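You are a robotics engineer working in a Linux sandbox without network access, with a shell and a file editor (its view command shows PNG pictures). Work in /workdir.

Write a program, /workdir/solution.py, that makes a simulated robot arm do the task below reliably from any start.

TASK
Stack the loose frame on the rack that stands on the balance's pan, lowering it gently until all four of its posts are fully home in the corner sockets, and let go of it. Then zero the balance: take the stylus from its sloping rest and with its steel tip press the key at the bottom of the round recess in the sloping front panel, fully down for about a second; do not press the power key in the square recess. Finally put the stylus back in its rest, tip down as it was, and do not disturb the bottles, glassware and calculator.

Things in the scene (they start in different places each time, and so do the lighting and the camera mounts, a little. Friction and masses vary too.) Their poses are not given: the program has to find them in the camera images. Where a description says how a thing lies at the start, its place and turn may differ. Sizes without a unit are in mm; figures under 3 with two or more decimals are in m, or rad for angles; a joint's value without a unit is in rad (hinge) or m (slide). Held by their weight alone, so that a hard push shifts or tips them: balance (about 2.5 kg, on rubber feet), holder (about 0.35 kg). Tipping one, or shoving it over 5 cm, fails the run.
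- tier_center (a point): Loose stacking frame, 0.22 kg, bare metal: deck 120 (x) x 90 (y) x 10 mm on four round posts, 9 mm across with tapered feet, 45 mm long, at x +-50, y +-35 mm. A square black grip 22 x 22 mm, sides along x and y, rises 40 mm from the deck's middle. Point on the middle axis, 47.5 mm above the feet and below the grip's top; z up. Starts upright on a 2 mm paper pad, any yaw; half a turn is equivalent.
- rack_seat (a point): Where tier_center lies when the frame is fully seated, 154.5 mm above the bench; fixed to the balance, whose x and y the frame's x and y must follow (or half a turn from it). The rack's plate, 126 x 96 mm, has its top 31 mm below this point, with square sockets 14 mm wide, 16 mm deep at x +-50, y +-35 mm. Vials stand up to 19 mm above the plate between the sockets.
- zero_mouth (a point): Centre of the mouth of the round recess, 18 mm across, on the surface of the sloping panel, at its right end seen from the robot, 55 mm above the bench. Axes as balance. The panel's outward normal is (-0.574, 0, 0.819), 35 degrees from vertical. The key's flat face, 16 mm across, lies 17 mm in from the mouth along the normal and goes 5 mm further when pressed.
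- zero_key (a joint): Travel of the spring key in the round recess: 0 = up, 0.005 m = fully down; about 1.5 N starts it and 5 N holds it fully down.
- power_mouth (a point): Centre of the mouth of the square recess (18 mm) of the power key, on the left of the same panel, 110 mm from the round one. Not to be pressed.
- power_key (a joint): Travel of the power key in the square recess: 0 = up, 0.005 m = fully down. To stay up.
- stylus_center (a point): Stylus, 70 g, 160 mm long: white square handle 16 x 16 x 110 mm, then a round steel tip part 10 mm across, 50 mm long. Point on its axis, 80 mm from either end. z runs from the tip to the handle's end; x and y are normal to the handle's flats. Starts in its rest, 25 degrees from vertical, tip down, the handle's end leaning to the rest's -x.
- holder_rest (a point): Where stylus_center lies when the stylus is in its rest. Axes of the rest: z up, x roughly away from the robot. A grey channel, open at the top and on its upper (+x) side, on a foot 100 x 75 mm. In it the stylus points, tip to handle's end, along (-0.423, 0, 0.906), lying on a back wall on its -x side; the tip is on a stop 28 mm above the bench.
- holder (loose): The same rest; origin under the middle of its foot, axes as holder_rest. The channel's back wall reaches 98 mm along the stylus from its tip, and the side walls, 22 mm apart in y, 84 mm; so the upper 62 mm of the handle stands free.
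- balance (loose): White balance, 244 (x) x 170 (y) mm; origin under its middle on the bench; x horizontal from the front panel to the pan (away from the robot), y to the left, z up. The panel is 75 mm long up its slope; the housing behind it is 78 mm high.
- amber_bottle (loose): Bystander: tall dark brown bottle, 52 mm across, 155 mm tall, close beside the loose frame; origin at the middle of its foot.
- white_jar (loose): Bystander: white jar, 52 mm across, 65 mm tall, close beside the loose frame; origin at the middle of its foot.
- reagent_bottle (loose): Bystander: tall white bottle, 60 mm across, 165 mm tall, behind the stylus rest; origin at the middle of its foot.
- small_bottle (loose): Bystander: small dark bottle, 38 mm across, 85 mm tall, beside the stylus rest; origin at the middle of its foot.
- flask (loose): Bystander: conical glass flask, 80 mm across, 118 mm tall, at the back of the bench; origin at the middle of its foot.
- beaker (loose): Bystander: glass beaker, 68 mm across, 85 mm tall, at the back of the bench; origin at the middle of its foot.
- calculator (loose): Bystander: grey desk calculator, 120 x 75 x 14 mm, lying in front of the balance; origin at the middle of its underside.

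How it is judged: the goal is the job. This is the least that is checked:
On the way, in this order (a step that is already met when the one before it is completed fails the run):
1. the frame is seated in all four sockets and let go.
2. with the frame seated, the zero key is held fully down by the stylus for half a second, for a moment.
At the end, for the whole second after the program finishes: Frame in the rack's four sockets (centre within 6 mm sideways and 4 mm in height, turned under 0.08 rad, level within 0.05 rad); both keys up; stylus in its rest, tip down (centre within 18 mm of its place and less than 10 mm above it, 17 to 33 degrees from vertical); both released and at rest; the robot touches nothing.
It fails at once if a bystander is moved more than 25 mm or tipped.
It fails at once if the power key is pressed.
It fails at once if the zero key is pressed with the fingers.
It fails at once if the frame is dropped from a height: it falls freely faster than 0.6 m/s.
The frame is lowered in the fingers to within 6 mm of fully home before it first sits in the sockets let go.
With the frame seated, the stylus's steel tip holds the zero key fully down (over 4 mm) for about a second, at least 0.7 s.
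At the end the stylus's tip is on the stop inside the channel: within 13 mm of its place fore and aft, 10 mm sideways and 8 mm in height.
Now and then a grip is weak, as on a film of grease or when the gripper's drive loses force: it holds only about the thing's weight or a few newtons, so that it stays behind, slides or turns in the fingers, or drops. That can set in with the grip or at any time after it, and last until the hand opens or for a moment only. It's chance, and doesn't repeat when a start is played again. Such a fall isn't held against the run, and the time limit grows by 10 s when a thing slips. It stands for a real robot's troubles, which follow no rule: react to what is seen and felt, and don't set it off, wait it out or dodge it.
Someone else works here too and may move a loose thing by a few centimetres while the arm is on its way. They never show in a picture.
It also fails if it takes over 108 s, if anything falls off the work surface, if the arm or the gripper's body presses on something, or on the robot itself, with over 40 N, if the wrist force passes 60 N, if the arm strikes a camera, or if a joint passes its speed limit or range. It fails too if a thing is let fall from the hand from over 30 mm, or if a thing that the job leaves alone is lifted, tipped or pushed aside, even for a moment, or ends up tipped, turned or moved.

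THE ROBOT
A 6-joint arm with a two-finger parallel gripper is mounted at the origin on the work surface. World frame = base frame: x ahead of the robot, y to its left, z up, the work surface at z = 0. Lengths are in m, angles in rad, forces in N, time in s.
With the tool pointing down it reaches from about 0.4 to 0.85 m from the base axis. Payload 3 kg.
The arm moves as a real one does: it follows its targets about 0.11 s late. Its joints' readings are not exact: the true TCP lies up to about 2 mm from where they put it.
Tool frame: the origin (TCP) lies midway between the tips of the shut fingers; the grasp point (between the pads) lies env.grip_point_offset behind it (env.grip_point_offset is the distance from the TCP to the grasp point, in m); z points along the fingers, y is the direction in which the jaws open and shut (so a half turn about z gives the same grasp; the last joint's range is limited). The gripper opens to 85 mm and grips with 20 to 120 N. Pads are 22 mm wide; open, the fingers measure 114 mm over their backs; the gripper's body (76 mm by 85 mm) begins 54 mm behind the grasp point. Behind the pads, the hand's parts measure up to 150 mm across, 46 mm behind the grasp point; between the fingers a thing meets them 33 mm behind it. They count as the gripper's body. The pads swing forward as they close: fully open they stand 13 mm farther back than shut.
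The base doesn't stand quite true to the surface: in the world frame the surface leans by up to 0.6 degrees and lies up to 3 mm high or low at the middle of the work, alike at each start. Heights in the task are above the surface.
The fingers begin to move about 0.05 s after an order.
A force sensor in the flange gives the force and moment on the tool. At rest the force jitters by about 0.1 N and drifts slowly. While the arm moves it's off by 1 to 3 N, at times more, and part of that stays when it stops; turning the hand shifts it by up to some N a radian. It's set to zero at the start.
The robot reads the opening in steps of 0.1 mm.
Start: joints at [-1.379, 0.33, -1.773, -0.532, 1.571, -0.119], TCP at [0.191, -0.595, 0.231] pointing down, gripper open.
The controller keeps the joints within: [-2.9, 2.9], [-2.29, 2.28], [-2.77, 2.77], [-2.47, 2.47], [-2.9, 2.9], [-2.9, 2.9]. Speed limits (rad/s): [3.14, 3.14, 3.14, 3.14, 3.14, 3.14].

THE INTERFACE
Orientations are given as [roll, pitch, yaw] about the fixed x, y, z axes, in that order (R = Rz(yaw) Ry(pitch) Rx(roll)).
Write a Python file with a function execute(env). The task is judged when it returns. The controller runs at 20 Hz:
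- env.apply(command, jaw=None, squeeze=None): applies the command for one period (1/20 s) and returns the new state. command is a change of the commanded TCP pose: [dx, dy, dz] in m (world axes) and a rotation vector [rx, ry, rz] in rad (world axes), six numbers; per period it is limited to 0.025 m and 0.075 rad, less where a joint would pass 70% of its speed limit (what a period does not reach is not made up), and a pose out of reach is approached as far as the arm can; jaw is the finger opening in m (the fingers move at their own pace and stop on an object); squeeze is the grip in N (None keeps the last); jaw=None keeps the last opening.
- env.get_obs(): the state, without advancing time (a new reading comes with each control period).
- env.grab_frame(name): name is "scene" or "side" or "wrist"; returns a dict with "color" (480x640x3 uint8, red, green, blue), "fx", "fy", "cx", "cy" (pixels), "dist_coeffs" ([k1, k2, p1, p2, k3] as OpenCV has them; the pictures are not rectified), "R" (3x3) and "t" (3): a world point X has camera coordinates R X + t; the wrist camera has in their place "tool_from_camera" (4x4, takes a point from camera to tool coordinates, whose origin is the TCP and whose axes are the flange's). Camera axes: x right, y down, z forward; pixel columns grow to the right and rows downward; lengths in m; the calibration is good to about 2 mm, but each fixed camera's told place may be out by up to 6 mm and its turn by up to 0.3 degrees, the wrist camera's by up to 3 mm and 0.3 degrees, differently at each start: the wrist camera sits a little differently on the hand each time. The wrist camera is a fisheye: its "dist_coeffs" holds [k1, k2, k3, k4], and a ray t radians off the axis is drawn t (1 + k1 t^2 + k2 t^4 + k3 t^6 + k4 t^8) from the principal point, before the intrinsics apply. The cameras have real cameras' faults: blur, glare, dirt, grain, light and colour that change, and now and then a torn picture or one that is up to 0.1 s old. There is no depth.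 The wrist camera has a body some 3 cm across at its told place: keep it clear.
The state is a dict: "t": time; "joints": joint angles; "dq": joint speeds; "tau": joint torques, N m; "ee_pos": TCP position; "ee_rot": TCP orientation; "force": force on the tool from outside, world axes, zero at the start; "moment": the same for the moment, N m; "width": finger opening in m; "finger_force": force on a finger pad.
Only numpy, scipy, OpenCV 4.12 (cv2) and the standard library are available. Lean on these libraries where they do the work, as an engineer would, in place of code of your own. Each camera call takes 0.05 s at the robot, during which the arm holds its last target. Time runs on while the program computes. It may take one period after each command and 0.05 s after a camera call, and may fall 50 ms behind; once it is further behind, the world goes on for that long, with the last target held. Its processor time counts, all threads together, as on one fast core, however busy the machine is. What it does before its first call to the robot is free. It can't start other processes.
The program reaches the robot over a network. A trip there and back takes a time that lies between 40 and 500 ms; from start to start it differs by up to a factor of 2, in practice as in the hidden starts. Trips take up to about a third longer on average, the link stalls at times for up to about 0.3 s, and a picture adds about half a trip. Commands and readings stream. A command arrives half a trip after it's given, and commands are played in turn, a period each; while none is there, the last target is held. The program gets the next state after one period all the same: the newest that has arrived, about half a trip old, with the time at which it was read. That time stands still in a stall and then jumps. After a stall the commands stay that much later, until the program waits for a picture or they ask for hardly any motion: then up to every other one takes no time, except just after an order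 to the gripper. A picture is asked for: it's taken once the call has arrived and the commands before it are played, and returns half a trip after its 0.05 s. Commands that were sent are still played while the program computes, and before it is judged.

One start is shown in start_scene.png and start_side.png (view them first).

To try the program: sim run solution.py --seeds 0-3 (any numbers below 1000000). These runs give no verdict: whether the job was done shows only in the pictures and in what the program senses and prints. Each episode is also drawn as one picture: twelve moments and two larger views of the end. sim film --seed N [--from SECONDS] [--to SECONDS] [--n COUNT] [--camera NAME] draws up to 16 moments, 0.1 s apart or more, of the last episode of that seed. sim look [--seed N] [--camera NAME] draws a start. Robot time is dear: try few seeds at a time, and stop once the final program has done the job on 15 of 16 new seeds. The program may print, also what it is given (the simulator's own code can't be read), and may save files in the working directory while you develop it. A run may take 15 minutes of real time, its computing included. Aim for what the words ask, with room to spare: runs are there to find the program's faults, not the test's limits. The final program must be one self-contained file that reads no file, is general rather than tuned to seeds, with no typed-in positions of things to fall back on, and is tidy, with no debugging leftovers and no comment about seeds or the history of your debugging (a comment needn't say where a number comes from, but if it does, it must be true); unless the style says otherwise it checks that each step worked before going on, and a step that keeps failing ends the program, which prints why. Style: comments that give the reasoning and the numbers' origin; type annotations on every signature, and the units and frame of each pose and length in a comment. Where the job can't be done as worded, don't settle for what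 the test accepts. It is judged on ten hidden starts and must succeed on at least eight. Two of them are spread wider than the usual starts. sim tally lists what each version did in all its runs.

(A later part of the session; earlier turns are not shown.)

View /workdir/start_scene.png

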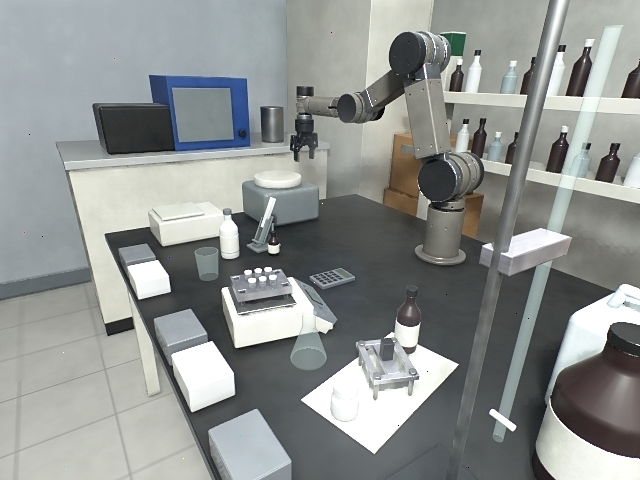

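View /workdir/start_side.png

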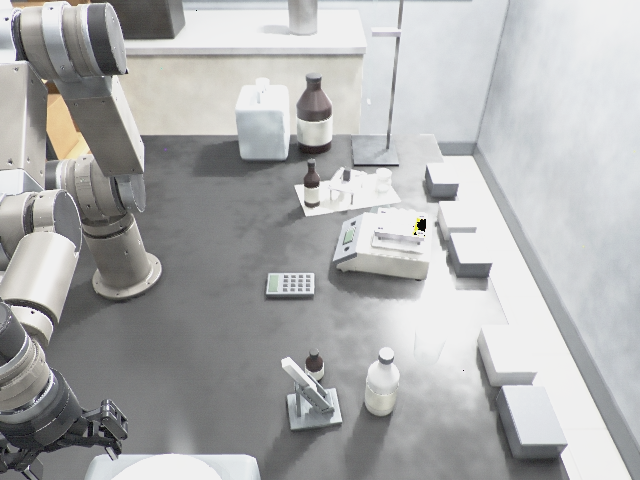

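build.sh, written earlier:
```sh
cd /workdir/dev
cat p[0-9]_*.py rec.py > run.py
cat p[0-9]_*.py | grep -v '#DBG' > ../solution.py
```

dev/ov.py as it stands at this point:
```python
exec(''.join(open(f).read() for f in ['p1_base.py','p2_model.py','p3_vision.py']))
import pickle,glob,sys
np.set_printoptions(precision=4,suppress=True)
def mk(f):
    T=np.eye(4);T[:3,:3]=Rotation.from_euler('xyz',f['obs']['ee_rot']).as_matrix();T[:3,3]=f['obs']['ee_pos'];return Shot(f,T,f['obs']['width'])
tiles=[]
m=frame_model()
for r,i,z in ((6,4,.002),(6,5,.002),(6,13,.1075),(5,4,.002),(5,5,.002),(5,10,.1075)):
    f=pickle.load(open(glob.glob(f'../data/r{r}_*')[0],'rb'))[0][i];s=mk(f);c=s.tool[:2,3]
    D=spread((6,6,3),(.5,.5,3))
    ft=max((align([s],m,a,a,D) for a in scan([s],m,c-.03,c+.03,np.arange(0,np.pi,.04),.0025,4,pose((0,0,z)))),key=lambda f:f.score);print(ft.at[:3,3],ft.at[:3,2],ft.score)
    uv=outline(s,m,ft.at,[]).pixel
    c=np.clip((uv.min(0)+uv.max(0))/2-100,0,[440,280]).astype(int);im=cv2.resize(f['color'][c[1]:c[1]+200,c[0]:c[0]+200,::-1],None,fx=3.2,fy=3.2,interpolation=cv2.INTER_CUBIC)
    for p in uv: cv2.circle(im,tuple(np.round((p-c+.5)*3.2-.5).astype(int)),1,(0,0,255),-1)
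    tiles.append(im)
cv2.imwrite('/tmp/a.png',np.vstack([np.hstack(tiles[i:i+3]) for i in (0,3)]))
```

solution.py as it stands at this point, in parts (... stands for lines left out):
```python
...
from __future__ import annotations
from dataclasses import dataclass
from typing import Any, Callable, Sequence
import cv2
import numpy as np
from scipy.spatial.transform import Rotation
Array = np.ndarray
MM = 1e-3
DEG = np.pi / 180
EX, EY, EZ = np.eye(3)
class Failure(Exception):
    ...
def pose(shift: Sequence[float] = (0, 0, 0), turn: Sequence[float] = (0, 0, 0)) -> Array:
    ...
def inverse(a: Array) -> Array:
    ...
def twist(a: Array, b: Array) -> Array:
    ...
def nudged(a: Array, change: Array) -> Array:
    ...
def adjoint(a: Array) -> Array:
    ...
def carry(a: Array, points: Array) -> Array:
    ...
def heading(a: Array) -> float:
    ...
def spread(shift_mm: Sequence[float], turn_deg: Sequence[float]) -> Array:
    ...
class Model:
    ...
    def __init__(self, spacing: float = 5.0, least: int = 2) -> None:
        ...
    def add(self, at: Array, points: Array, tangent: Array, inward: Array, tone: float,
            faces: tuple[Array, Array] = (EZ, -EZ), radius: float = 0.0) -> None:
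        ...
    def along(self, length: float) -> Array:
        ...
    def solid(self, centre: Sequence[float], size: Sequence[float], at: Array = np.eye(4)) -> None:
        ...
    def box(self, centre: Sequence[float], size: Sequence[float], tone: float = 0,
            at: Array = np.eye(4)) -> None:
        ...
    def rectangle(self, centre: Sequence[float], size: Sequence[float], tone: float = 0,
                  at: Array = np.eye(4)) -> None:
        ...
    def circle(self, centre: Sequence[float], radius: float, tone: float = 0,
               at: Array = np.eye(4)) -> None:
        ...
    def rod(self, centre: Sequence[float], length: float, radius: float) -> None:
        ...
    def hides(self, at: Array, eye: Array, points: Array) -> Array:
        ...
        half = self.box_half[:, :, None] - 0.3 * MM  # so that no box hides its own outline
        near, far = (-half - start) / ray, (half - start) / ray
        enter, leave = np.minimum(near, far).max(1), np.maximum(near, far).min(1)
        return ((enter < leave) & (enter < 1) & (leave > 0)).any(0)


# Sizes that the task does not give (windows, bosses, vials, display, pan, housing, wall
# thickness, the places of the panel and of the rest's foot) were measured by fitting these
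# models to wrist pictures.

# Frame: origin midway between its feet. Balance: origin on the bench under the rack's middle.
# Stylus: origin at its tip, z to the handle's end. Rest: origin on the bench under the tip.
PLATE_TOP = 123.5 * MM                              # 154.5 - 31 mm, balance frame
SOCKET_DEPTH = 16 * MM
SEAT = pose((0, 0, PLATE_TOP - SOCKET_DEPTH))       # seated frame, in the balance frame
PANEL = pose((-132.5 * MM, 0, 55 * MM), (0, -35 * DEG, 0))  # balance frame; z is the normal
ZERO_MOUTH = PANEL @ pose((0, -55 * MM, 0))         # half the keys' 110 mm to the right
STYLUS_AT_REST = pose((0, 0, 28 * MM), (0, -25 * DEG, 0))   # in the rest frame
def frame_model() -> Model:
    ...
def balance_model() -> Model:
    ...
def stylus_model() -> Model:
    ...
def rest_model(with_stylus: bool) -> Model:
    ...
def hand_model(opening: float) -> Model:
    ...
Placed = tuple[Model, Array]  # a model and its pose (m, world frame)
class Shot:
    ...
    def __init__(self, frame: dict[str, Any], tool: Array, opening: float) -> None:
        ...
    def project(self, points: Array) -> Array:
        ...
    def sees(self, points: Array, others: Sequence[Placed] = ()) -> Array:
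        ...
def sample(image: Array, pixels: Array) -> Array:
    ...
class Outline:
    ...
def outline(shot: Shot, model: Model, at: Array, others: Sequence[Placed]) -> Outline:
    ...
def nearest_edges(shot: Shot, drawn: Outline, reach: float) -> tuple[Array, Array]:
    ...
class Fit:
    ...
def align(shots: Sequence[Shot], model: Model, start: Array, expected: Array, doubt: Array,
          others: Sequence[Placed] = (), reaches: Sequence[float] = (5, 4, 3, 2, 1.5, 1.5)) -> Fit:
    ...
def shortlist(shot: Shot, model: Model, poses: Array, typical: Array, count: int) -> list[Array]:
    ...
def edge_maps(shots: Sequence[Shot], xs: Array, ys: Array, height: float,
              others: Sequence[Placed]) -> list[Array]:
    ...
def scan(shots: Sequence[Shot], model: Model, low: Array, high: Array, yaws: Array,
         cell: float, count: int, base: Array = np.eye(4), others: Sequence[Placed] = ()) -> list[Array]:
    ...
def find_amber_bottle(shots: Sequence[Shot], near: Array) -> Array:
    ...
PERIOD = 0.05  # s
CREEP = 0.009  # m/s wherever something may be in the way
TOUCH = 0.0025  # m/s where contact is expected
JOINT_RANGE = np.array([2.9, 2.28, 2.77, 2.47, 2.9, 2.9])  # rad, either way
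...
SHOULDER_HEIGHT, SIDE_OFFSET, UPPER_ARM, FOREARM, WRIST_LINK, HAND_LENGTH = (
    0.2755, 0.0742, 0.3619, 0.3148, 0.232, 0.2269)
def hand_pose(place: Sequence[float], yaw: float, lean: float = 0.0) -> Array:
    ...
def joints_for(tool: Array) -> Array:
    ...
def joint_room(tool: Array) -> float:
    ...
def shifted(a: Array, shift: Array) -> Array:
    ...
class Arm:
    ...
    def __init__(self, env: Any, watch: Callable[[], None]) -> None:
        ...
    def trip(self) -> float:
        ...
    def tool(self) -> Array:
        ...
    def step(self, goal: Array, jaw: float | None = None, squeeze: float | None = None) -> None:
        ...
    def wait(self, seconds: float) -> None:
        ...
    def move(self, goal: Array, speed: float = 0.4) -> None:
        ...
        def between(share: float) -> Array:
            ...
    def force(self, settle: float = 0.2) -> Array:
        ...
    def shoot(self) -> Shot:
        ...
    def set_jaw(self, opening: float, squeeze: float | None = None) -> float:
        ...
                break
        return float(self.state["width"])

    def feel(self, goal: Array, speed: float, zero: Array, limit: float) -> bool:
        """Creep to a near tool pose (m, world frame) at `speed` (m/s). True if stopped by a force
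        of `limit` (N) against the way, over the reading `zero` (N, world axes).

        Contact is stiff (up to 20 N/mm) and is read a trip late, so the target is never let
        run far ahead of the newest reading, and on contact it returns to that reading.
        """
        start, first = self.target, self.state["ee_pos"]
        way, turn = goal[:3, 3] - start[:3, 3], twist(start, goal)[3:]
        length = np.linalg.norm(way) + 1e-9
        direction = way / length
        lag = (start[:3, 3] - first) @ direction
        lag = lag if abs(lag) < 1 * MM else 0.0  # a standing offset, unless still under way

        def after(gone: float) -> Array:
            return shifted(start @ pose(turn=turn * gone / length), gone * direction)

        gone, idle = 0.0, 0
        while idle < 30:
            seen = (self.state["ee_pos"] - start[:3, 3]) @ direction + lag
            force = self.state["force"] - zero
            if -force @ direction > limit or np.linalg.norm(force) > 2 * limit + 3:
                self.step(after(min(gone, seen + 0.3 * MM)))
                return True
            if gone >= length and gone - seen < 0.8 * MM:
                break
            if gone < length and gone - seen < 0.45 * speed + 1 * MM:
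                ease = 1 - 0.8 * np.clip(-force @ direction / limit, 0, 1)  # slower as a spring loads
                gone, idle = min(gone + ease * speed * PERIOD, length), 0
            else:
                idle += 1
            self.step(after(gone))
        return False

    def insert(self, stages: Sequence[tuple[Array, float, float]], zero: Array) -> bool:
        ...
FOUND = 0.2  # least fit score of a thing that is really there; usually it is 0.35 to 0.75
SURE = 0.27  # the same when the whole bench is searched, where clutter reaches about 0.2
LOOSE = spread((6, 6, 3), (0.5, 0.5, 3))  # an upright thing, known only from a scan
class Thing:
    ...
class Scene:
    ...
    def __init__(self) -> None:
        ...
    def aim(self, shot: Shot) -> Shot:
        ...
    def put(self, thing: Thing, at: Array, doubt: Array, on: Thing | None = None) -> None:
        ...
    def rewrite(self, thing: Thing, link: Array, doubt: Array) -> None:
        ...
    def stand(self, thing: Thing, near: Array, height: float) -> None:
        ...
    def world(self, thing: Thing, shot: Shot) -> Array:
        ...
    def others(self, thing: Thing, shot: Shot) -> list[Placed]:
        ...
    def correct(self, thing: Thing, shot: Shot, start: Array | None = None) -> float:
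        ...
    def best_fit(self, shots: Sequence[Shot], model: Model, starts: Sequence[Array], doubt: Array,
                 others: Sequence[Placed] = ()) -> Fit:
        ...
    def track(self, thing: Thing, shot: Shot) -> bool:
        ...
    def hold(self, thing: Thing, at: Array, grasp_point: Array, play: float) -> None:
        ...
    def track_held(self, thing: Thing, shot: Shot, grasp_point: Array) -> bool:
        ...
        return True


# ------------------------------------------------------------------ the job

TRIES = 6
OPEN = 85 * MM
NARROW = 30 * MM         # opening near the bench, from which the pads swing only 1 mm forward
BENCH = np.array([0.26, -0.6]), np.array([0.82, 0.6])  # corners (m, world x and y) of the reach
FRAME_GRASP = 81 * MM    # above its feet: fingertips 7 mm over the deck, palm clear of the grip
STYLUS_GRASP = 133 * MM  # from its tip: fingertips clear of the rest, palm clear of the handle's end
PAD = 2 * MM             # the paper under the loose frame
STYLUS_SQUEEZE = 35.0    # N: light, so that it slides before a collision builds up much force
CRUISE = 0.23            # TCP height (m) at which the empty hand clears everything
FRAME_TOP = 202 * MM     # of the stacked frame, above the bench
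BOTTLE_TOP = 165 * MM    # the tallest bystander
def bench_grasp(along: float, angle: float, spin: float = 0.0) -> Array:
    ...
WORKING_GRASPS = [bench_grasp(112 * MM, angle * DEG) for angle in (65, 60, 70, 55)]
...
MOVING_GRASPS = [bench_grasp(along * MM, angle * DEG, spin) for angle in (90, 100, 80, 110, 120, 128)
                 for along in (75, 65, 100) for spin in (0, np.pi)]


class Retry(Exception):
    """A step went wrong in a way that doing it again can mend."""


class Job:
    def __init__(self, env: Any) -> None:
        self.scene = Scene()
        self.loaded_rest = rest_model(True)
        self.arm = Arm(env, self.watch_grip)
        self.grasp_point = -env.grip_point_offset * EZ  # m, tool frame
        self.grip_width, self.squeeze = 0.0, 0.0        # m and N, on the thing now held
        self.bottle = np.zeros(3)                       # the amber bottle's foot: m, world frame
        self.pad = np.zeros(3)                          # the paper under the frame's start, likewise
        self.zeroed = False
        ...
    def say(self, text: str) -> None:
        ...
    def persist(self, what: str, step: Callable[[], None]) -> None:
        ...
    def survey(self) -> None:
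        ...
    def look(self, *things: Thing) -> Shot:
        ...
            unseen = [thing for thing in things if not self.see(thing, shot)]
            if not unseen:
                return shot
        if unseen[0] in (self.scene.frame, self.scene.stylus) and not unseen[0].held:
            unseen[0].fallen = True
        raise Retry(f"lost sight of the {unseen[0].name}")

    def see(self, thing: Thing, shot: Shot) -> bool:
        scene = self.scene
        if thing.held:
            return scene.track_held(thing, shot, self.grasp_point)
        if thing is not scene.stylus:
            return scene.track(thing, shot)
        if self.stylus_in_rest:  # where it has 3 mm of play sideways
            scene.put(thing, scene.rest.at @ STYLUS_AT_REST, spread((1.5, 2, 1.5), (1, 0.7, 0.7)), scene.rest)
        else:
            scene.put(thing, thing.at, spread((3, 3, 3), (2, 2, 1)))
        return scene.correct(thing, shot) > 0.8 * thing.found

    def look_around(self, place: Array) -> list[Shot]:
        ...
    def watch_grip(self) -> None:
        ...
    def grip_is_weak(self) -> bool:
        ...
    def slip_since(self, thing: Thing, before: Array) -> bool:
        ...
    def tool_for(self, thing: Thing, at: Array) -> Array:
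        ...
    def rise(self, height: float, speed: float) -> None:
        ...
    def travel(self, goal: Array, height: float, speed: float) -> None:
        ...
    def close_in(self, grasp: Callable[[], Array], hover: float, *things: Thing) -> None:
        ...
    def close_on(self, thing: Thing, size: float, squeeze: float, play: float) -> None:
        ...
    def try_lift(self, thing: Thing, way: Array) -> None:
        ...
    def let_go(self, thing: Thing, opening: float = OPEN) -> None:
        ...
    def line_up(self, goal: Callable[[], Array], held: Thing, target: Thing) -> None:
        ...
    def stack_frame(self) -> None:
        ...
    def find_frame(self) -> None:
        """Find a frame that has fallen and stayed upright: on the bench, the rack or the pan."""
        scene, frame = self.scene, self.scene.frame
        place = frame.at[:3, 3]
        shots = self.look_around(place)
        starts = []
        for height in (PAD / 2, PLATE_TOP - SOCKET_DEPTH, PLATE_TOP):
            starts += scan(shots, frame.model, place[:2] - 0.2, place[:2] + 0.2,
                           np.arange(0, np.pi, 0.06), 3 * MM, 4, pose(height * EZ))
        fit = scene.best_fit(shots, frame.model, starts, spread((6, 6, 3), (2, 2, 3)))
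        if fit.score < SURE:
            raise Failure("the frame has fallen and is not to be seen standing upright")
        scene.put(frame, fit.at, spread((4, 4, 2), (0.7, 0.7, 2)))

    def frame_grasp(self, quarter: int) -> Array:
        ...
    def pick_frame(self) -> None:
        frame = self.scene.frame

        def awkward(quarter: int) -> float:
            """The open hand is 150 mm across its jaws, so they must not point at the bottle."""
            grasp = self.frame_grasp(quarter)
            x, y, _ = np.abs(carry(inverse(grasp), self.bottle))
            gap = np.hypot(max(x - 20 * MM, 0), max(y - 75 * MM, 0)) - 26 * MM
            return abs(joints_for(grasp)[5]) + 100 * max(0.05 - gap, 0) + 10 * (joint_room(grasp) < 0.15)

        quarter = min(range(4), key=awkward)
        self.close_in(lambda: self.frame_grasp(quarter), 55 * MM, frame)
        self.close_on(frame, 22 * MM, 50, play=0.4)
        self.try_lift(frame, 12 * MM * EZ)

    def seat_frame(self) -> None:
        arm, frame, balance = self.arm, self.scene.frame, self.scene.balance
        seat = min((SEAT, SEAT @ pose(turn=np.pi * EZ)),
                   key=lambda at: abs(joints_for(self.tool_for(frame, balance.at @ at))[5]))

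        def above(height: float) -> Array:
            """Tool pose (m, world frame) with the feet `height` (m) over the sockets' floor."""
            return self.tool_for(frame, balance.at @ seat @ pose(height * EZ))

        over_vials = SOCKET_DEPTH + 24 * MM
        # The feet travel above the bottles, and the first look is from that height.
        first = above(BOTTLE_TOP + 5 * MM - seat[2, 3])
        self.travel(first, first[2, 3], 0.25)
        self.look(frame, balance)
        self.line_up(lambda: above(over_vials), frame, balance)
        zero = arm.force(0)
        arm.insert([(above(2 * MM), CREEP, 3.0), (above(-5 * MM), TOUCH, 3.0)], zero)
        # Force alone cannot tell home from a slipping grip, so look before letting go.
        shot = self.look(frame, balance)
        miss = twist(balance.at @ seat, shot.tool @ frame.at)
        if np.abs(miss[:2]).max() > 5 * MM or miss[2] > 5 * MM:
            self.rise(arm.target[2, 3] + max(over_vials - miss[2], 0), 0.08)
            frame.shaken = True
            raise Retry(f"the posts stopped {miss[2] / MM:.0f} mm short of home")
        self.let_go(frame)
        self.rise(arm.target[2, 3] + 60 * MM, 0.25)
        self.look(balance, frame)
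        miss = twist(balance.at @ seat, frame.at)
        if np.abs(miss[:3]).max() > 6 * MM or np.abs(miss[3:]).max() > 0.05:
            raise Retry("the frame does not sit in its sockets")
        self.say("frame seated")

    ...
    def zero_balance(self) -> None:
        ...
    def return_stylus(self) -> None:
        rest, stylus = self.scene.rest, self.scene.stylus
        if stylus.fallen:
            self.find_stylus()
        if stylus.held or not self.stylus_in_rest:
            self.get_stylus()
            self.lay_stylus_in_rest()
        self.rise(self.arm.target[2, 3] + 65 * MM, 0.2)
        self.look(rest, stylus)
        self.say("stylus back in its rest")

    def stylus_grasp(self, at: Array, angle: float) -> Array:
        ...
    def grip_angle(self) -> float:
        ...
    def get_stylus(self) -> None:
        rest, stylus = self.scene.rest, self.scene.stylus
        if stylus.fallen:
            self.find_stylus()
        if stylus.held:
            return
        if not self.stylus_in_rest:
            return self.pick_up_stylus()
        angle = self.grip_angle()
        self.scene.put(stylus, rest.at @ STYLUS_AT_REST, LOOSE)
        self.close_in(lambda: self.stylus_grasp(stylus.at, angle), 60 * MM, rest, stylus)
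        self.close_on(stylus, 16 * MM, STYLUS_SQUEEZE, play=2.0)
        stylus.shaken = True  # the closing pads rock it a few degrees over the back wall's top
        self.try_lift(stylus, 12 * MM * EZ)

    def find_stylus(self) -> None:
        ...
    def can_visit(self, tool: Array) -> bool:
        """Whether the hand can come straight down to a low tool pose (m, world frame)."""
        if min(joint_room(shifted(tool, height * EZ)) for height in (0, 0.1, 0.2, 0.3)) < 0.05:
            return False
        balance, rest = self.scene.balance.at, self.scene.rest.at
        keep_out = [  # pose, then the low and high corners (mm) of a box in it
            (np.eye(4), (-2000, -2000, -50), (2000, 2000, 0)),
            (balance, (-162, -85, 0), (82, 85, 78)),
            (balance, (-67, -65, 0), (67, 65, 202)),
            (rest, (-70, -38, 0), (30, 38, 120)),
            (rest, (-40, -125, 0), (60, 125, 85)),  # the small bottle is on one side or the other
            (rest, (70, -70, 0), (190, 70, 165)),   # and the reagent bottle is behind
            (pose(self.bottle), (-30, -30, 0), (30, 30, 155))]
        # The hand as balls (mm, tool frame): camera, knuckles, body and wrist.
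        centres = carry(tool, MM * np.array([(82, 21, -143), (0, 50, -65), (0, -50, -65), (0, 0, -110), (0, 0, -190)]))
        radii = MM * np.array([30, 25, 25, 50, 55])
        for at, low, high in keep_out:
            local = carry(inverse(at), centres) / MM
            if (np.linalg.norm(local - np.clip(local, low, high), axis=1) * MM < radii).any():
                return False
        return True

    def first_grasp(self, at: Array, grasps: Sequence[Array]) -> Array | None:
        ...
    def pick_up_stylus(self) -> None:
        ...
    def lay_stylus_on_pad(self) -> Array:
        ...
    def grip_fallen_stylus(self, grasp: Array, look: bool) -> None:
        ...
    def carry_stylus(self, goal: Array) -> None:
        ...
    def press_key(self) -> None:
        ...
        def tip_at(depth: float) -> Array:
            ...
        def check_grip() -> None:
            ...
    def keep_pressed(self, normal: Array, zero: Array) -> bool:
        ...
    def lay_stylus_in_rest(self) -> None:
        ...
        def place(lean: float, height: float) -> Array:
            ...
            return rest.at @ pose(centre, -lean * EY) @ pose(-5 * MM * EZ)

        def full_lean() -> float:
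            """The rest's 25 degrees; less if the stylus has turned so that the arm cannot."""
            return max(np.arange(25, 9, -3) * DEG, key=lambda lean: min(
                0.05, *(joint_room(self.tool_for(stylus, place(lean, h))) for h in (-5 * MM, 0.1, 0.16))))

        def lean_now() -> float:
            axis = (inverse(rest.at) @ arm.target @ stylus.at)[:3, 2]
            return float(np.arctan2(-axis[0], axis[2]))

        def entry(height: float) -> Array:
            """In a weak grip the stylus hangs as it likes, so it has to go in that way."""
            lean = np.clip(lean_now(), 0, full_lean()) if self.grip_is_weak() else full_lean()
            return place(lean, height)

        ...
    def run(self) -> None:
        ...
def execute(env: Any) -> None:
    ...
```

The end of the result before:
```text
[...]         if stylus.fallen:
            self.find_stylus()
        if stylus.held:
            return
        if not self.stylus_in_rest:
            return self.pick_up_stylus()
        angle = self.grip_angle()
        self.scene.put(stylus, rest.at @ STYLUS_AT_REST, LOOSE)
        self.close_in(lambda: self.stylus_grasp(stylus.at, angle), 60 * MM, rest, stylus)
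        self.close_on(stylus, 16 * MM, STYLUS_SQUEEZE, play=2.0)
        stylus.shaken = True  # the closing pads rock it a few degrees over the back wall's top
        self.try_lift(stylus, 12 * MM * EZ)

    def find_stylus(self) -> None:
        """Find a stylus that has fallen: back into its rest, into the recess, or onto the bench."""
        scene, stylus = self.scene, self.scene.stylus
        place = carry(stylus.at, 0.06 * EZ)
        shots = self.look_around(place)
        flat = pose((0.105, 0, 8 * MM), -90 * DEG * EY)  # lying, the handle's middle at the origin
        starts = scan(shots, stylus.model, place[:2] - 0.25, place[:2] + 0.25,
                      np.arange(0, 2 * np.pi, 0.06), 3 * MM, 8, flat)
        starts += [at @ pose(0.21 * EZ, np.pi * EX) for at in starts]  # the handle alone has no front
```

```bash
cd /workdir/dev; python3 - <<'E'
def sub(f,*pairs):
    s=open(f).read()
    for a,b in pairs:
        assert a in s,a
        s=s.replace(a,b)
    open(f,'w').write(s)
sub('p6_job.py',("from which the pads swing only 1 mm forward","from which the pads hardly swing forward"),
("# the closing pads rock it a few degrees over the back wall's top","# closing turns it by a few degrees"),
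("        centres = carry(tool, MM * np.array([(82, 21, -143), (0, 50, -65), (0, -50, -65), (0, 0, -110), (0, 0, -190)]))","        centres = carry(tool, MM * np.array([(82, 21, -143), (0, 50, -65), (0, -50, -65),\n                                             (0, 0, -110), (0, 0, -190)]))"),
("corners (m, world x and y) of the reach","corners (m, world x and y) of the area searched"),
("class Job:\n","class Job:\n    \"\"\"The task's steps. Each can be entered again from whatever state a failed try left.\"\"\"\n\n"),
("on the bench, the rack or the pan.","on the bench, in the sockets or on the plate."),
("        self.close_on(frame, 22 * MM, 50, play=0.4)","        self.close_on(frame, 22 * MM, squeeze=50.0, play=0.4)"),
("        over_vials = SOCKET_DEPTH + 24 * MM\n","        over_vials = SOCKET_DEPTH + 24 * MM  # m; 5 mm over their caps, in case the balance is moved\n"),
("        def lean_now() -> float:\n","        def lean_now() -> float:\n            \"\"\"The held stylus's lean (rad) towards the rest's -x.\"\"\"\n"),
('"""In a weak grip the stylus hangs as it likes, so it has to go in that way."""','"""Like `place`; in a weak grip the stylus hangs as it likes and has to go in that way."""'),
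("        self.look(rest, stylus)\n        self.say(f\"miss {twist(rest","        self.look(rest, stylus)  # succeeds only if the stylus is seen lying in its place\n        self.say(f\"miss {twist(rest"),
("    def see(self, thing: Thing, shot: Shot) -> bool:\n","    def see(self, thing: Thing, shot: Shot) -> bool:\n        \"\"\"Update one thing from the picture; False if it is not to be seen.\"\"\"\n"),
)
sub('p4_arm.py',("(up to 20 N/mm)","(20 N/mm and more)"))
sub('p2_model.py',("were measured by fitting these\n# models to wrist pictures.","were taken from wrist\n# pictures, most of them by fitting these models."))
E
sh build.sh; cd ..; grep -n 'DBG\|print(' solution.py; wc -l solution.py; sim run solution.py --seeds 200-207 | cut -c1-170
```

```text
889:        print(f"{self.arm.state['t']:5.1f} s  {text}")
1413 solution.py
seed 200: ran (67.27 s, 5.72 s of it while the program computed)
  peaks (forces smoothed over 0.04 s; joint_speed as a share of its limit): {'wrist_N': 14.06, 'joint_speed': 0.4}
  printed:
     29.9 s  frame seated
     53.1 s  zero key held down, the tip 22 mm in
     65.7 s  stylus back in its rest
seed 201: ran (68.53 s, 5.8 s of it while the program computed)
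  peaks (forces smoothed over 0.04 s; joint_speed as a share of its limit): {'wrist_N': 11.93, 'joint_speed': 0.51}
  printed:
     31.5 s  frame seated
     54.9 s  zero key held down, the tip 22 mm in
     67.0 s  stylus back in its rest
seed 202: ran (68.83 s, 5.73 s of it while the program computed)
  peaks (forces smoothed over 0.04 s; joint_speed as a share of its limit): {'wrist_N': 13.26, 'joint_speed': 0.43}
  printed:
     31.9 s  frame seated
     54.4 s  zero key held down, the tip 21 mm in
     67.3 s  stylus back in its rest
seed 203: ran (67.5 s, 5.83 s of it while the program computed)
  peaks (forces smoothed over 0.04 s; joint_speed as a share of its limit): {'wrist_N': 13.27, 'joint_speed': 0.39}
  printed:
     29.6 s  frame seated
     53.3 s  zero key held down, the tip 22 mm in
     66.0 s  stylus back in its rest
seed 204: ran (63.48 s, 6.13 s of it while the program computed)
  peaks (forces smoothed over 0.04 s; joint_speed as a share of its limit): {'wrist_N': 10.36, 'joint_speed': 0.43}
  printed:
     29.2 s  frame seated
     50.4 s  zero key held down, the tip 21 mm in
     62.0 s  stylus back in its rest
seed 205: ran (68.01 s, 6.12 s of it while the program computed)
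  peaks (forces smoothed over 0.04 s; joint_speed as a share of its limit): {'wrist_N': 11.97, 'joint_speed': 0.33}; upsets: ['balance was moved 21 mm at 19.1 s']
  printed:
     32.0 s  frame seated
     54.1 s  zero key held down, the tip 22 mm in
     66.5 s  stylus back in its rest
seed 206: ran (62.05 s, 5.89 s of it while the program computed)
  peaks (forces smoothed over 0.04 s; joint_speed as a share of its limit): {'wrist_N': 10.76, 'joint_speed': 0.53}
  printed:
     28.4 s  frame seated
     49.3 s  zero key held down, the tip 21 mm in
     60.6 s  stylus back in its rest
seed 207: ran (66.93 s, 6.08 s of it while the program computed)
  peaks (forces smoothed over 0.04 s; joint_speed as a share of its limit): {'wrist_N': 12.5, 'joint_speed': 0.5}; upsets: ['balance was moved 16 mm at 17.6 s']
  printed:
     30.4 s  frame seated
     53.2 s  zero key held down, the tip 21 mm in
     65.4 s  stylus back in its rest
seed 200 drawn, picture: /workdir/pics/film_47_200.png
seed 201 drawn, picture: /workdir/pics/film_47_201.png
seed 202 drawn, picture: /workdir/pics/film_47_202.png
seed 203 drawn, picture: /workdir/pics/film_47_203.png
seed 204 drawn, picture: /workdir/pics/film_47_204.png
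seed 205 drawn, picture: /workdir/pics/film_47_205.png
seed 206 drawn, picture: /workdir/pics/film_47_206.png
seed 207 drawn, picture: /workdir/pics/film_47_207.png
8 run
```

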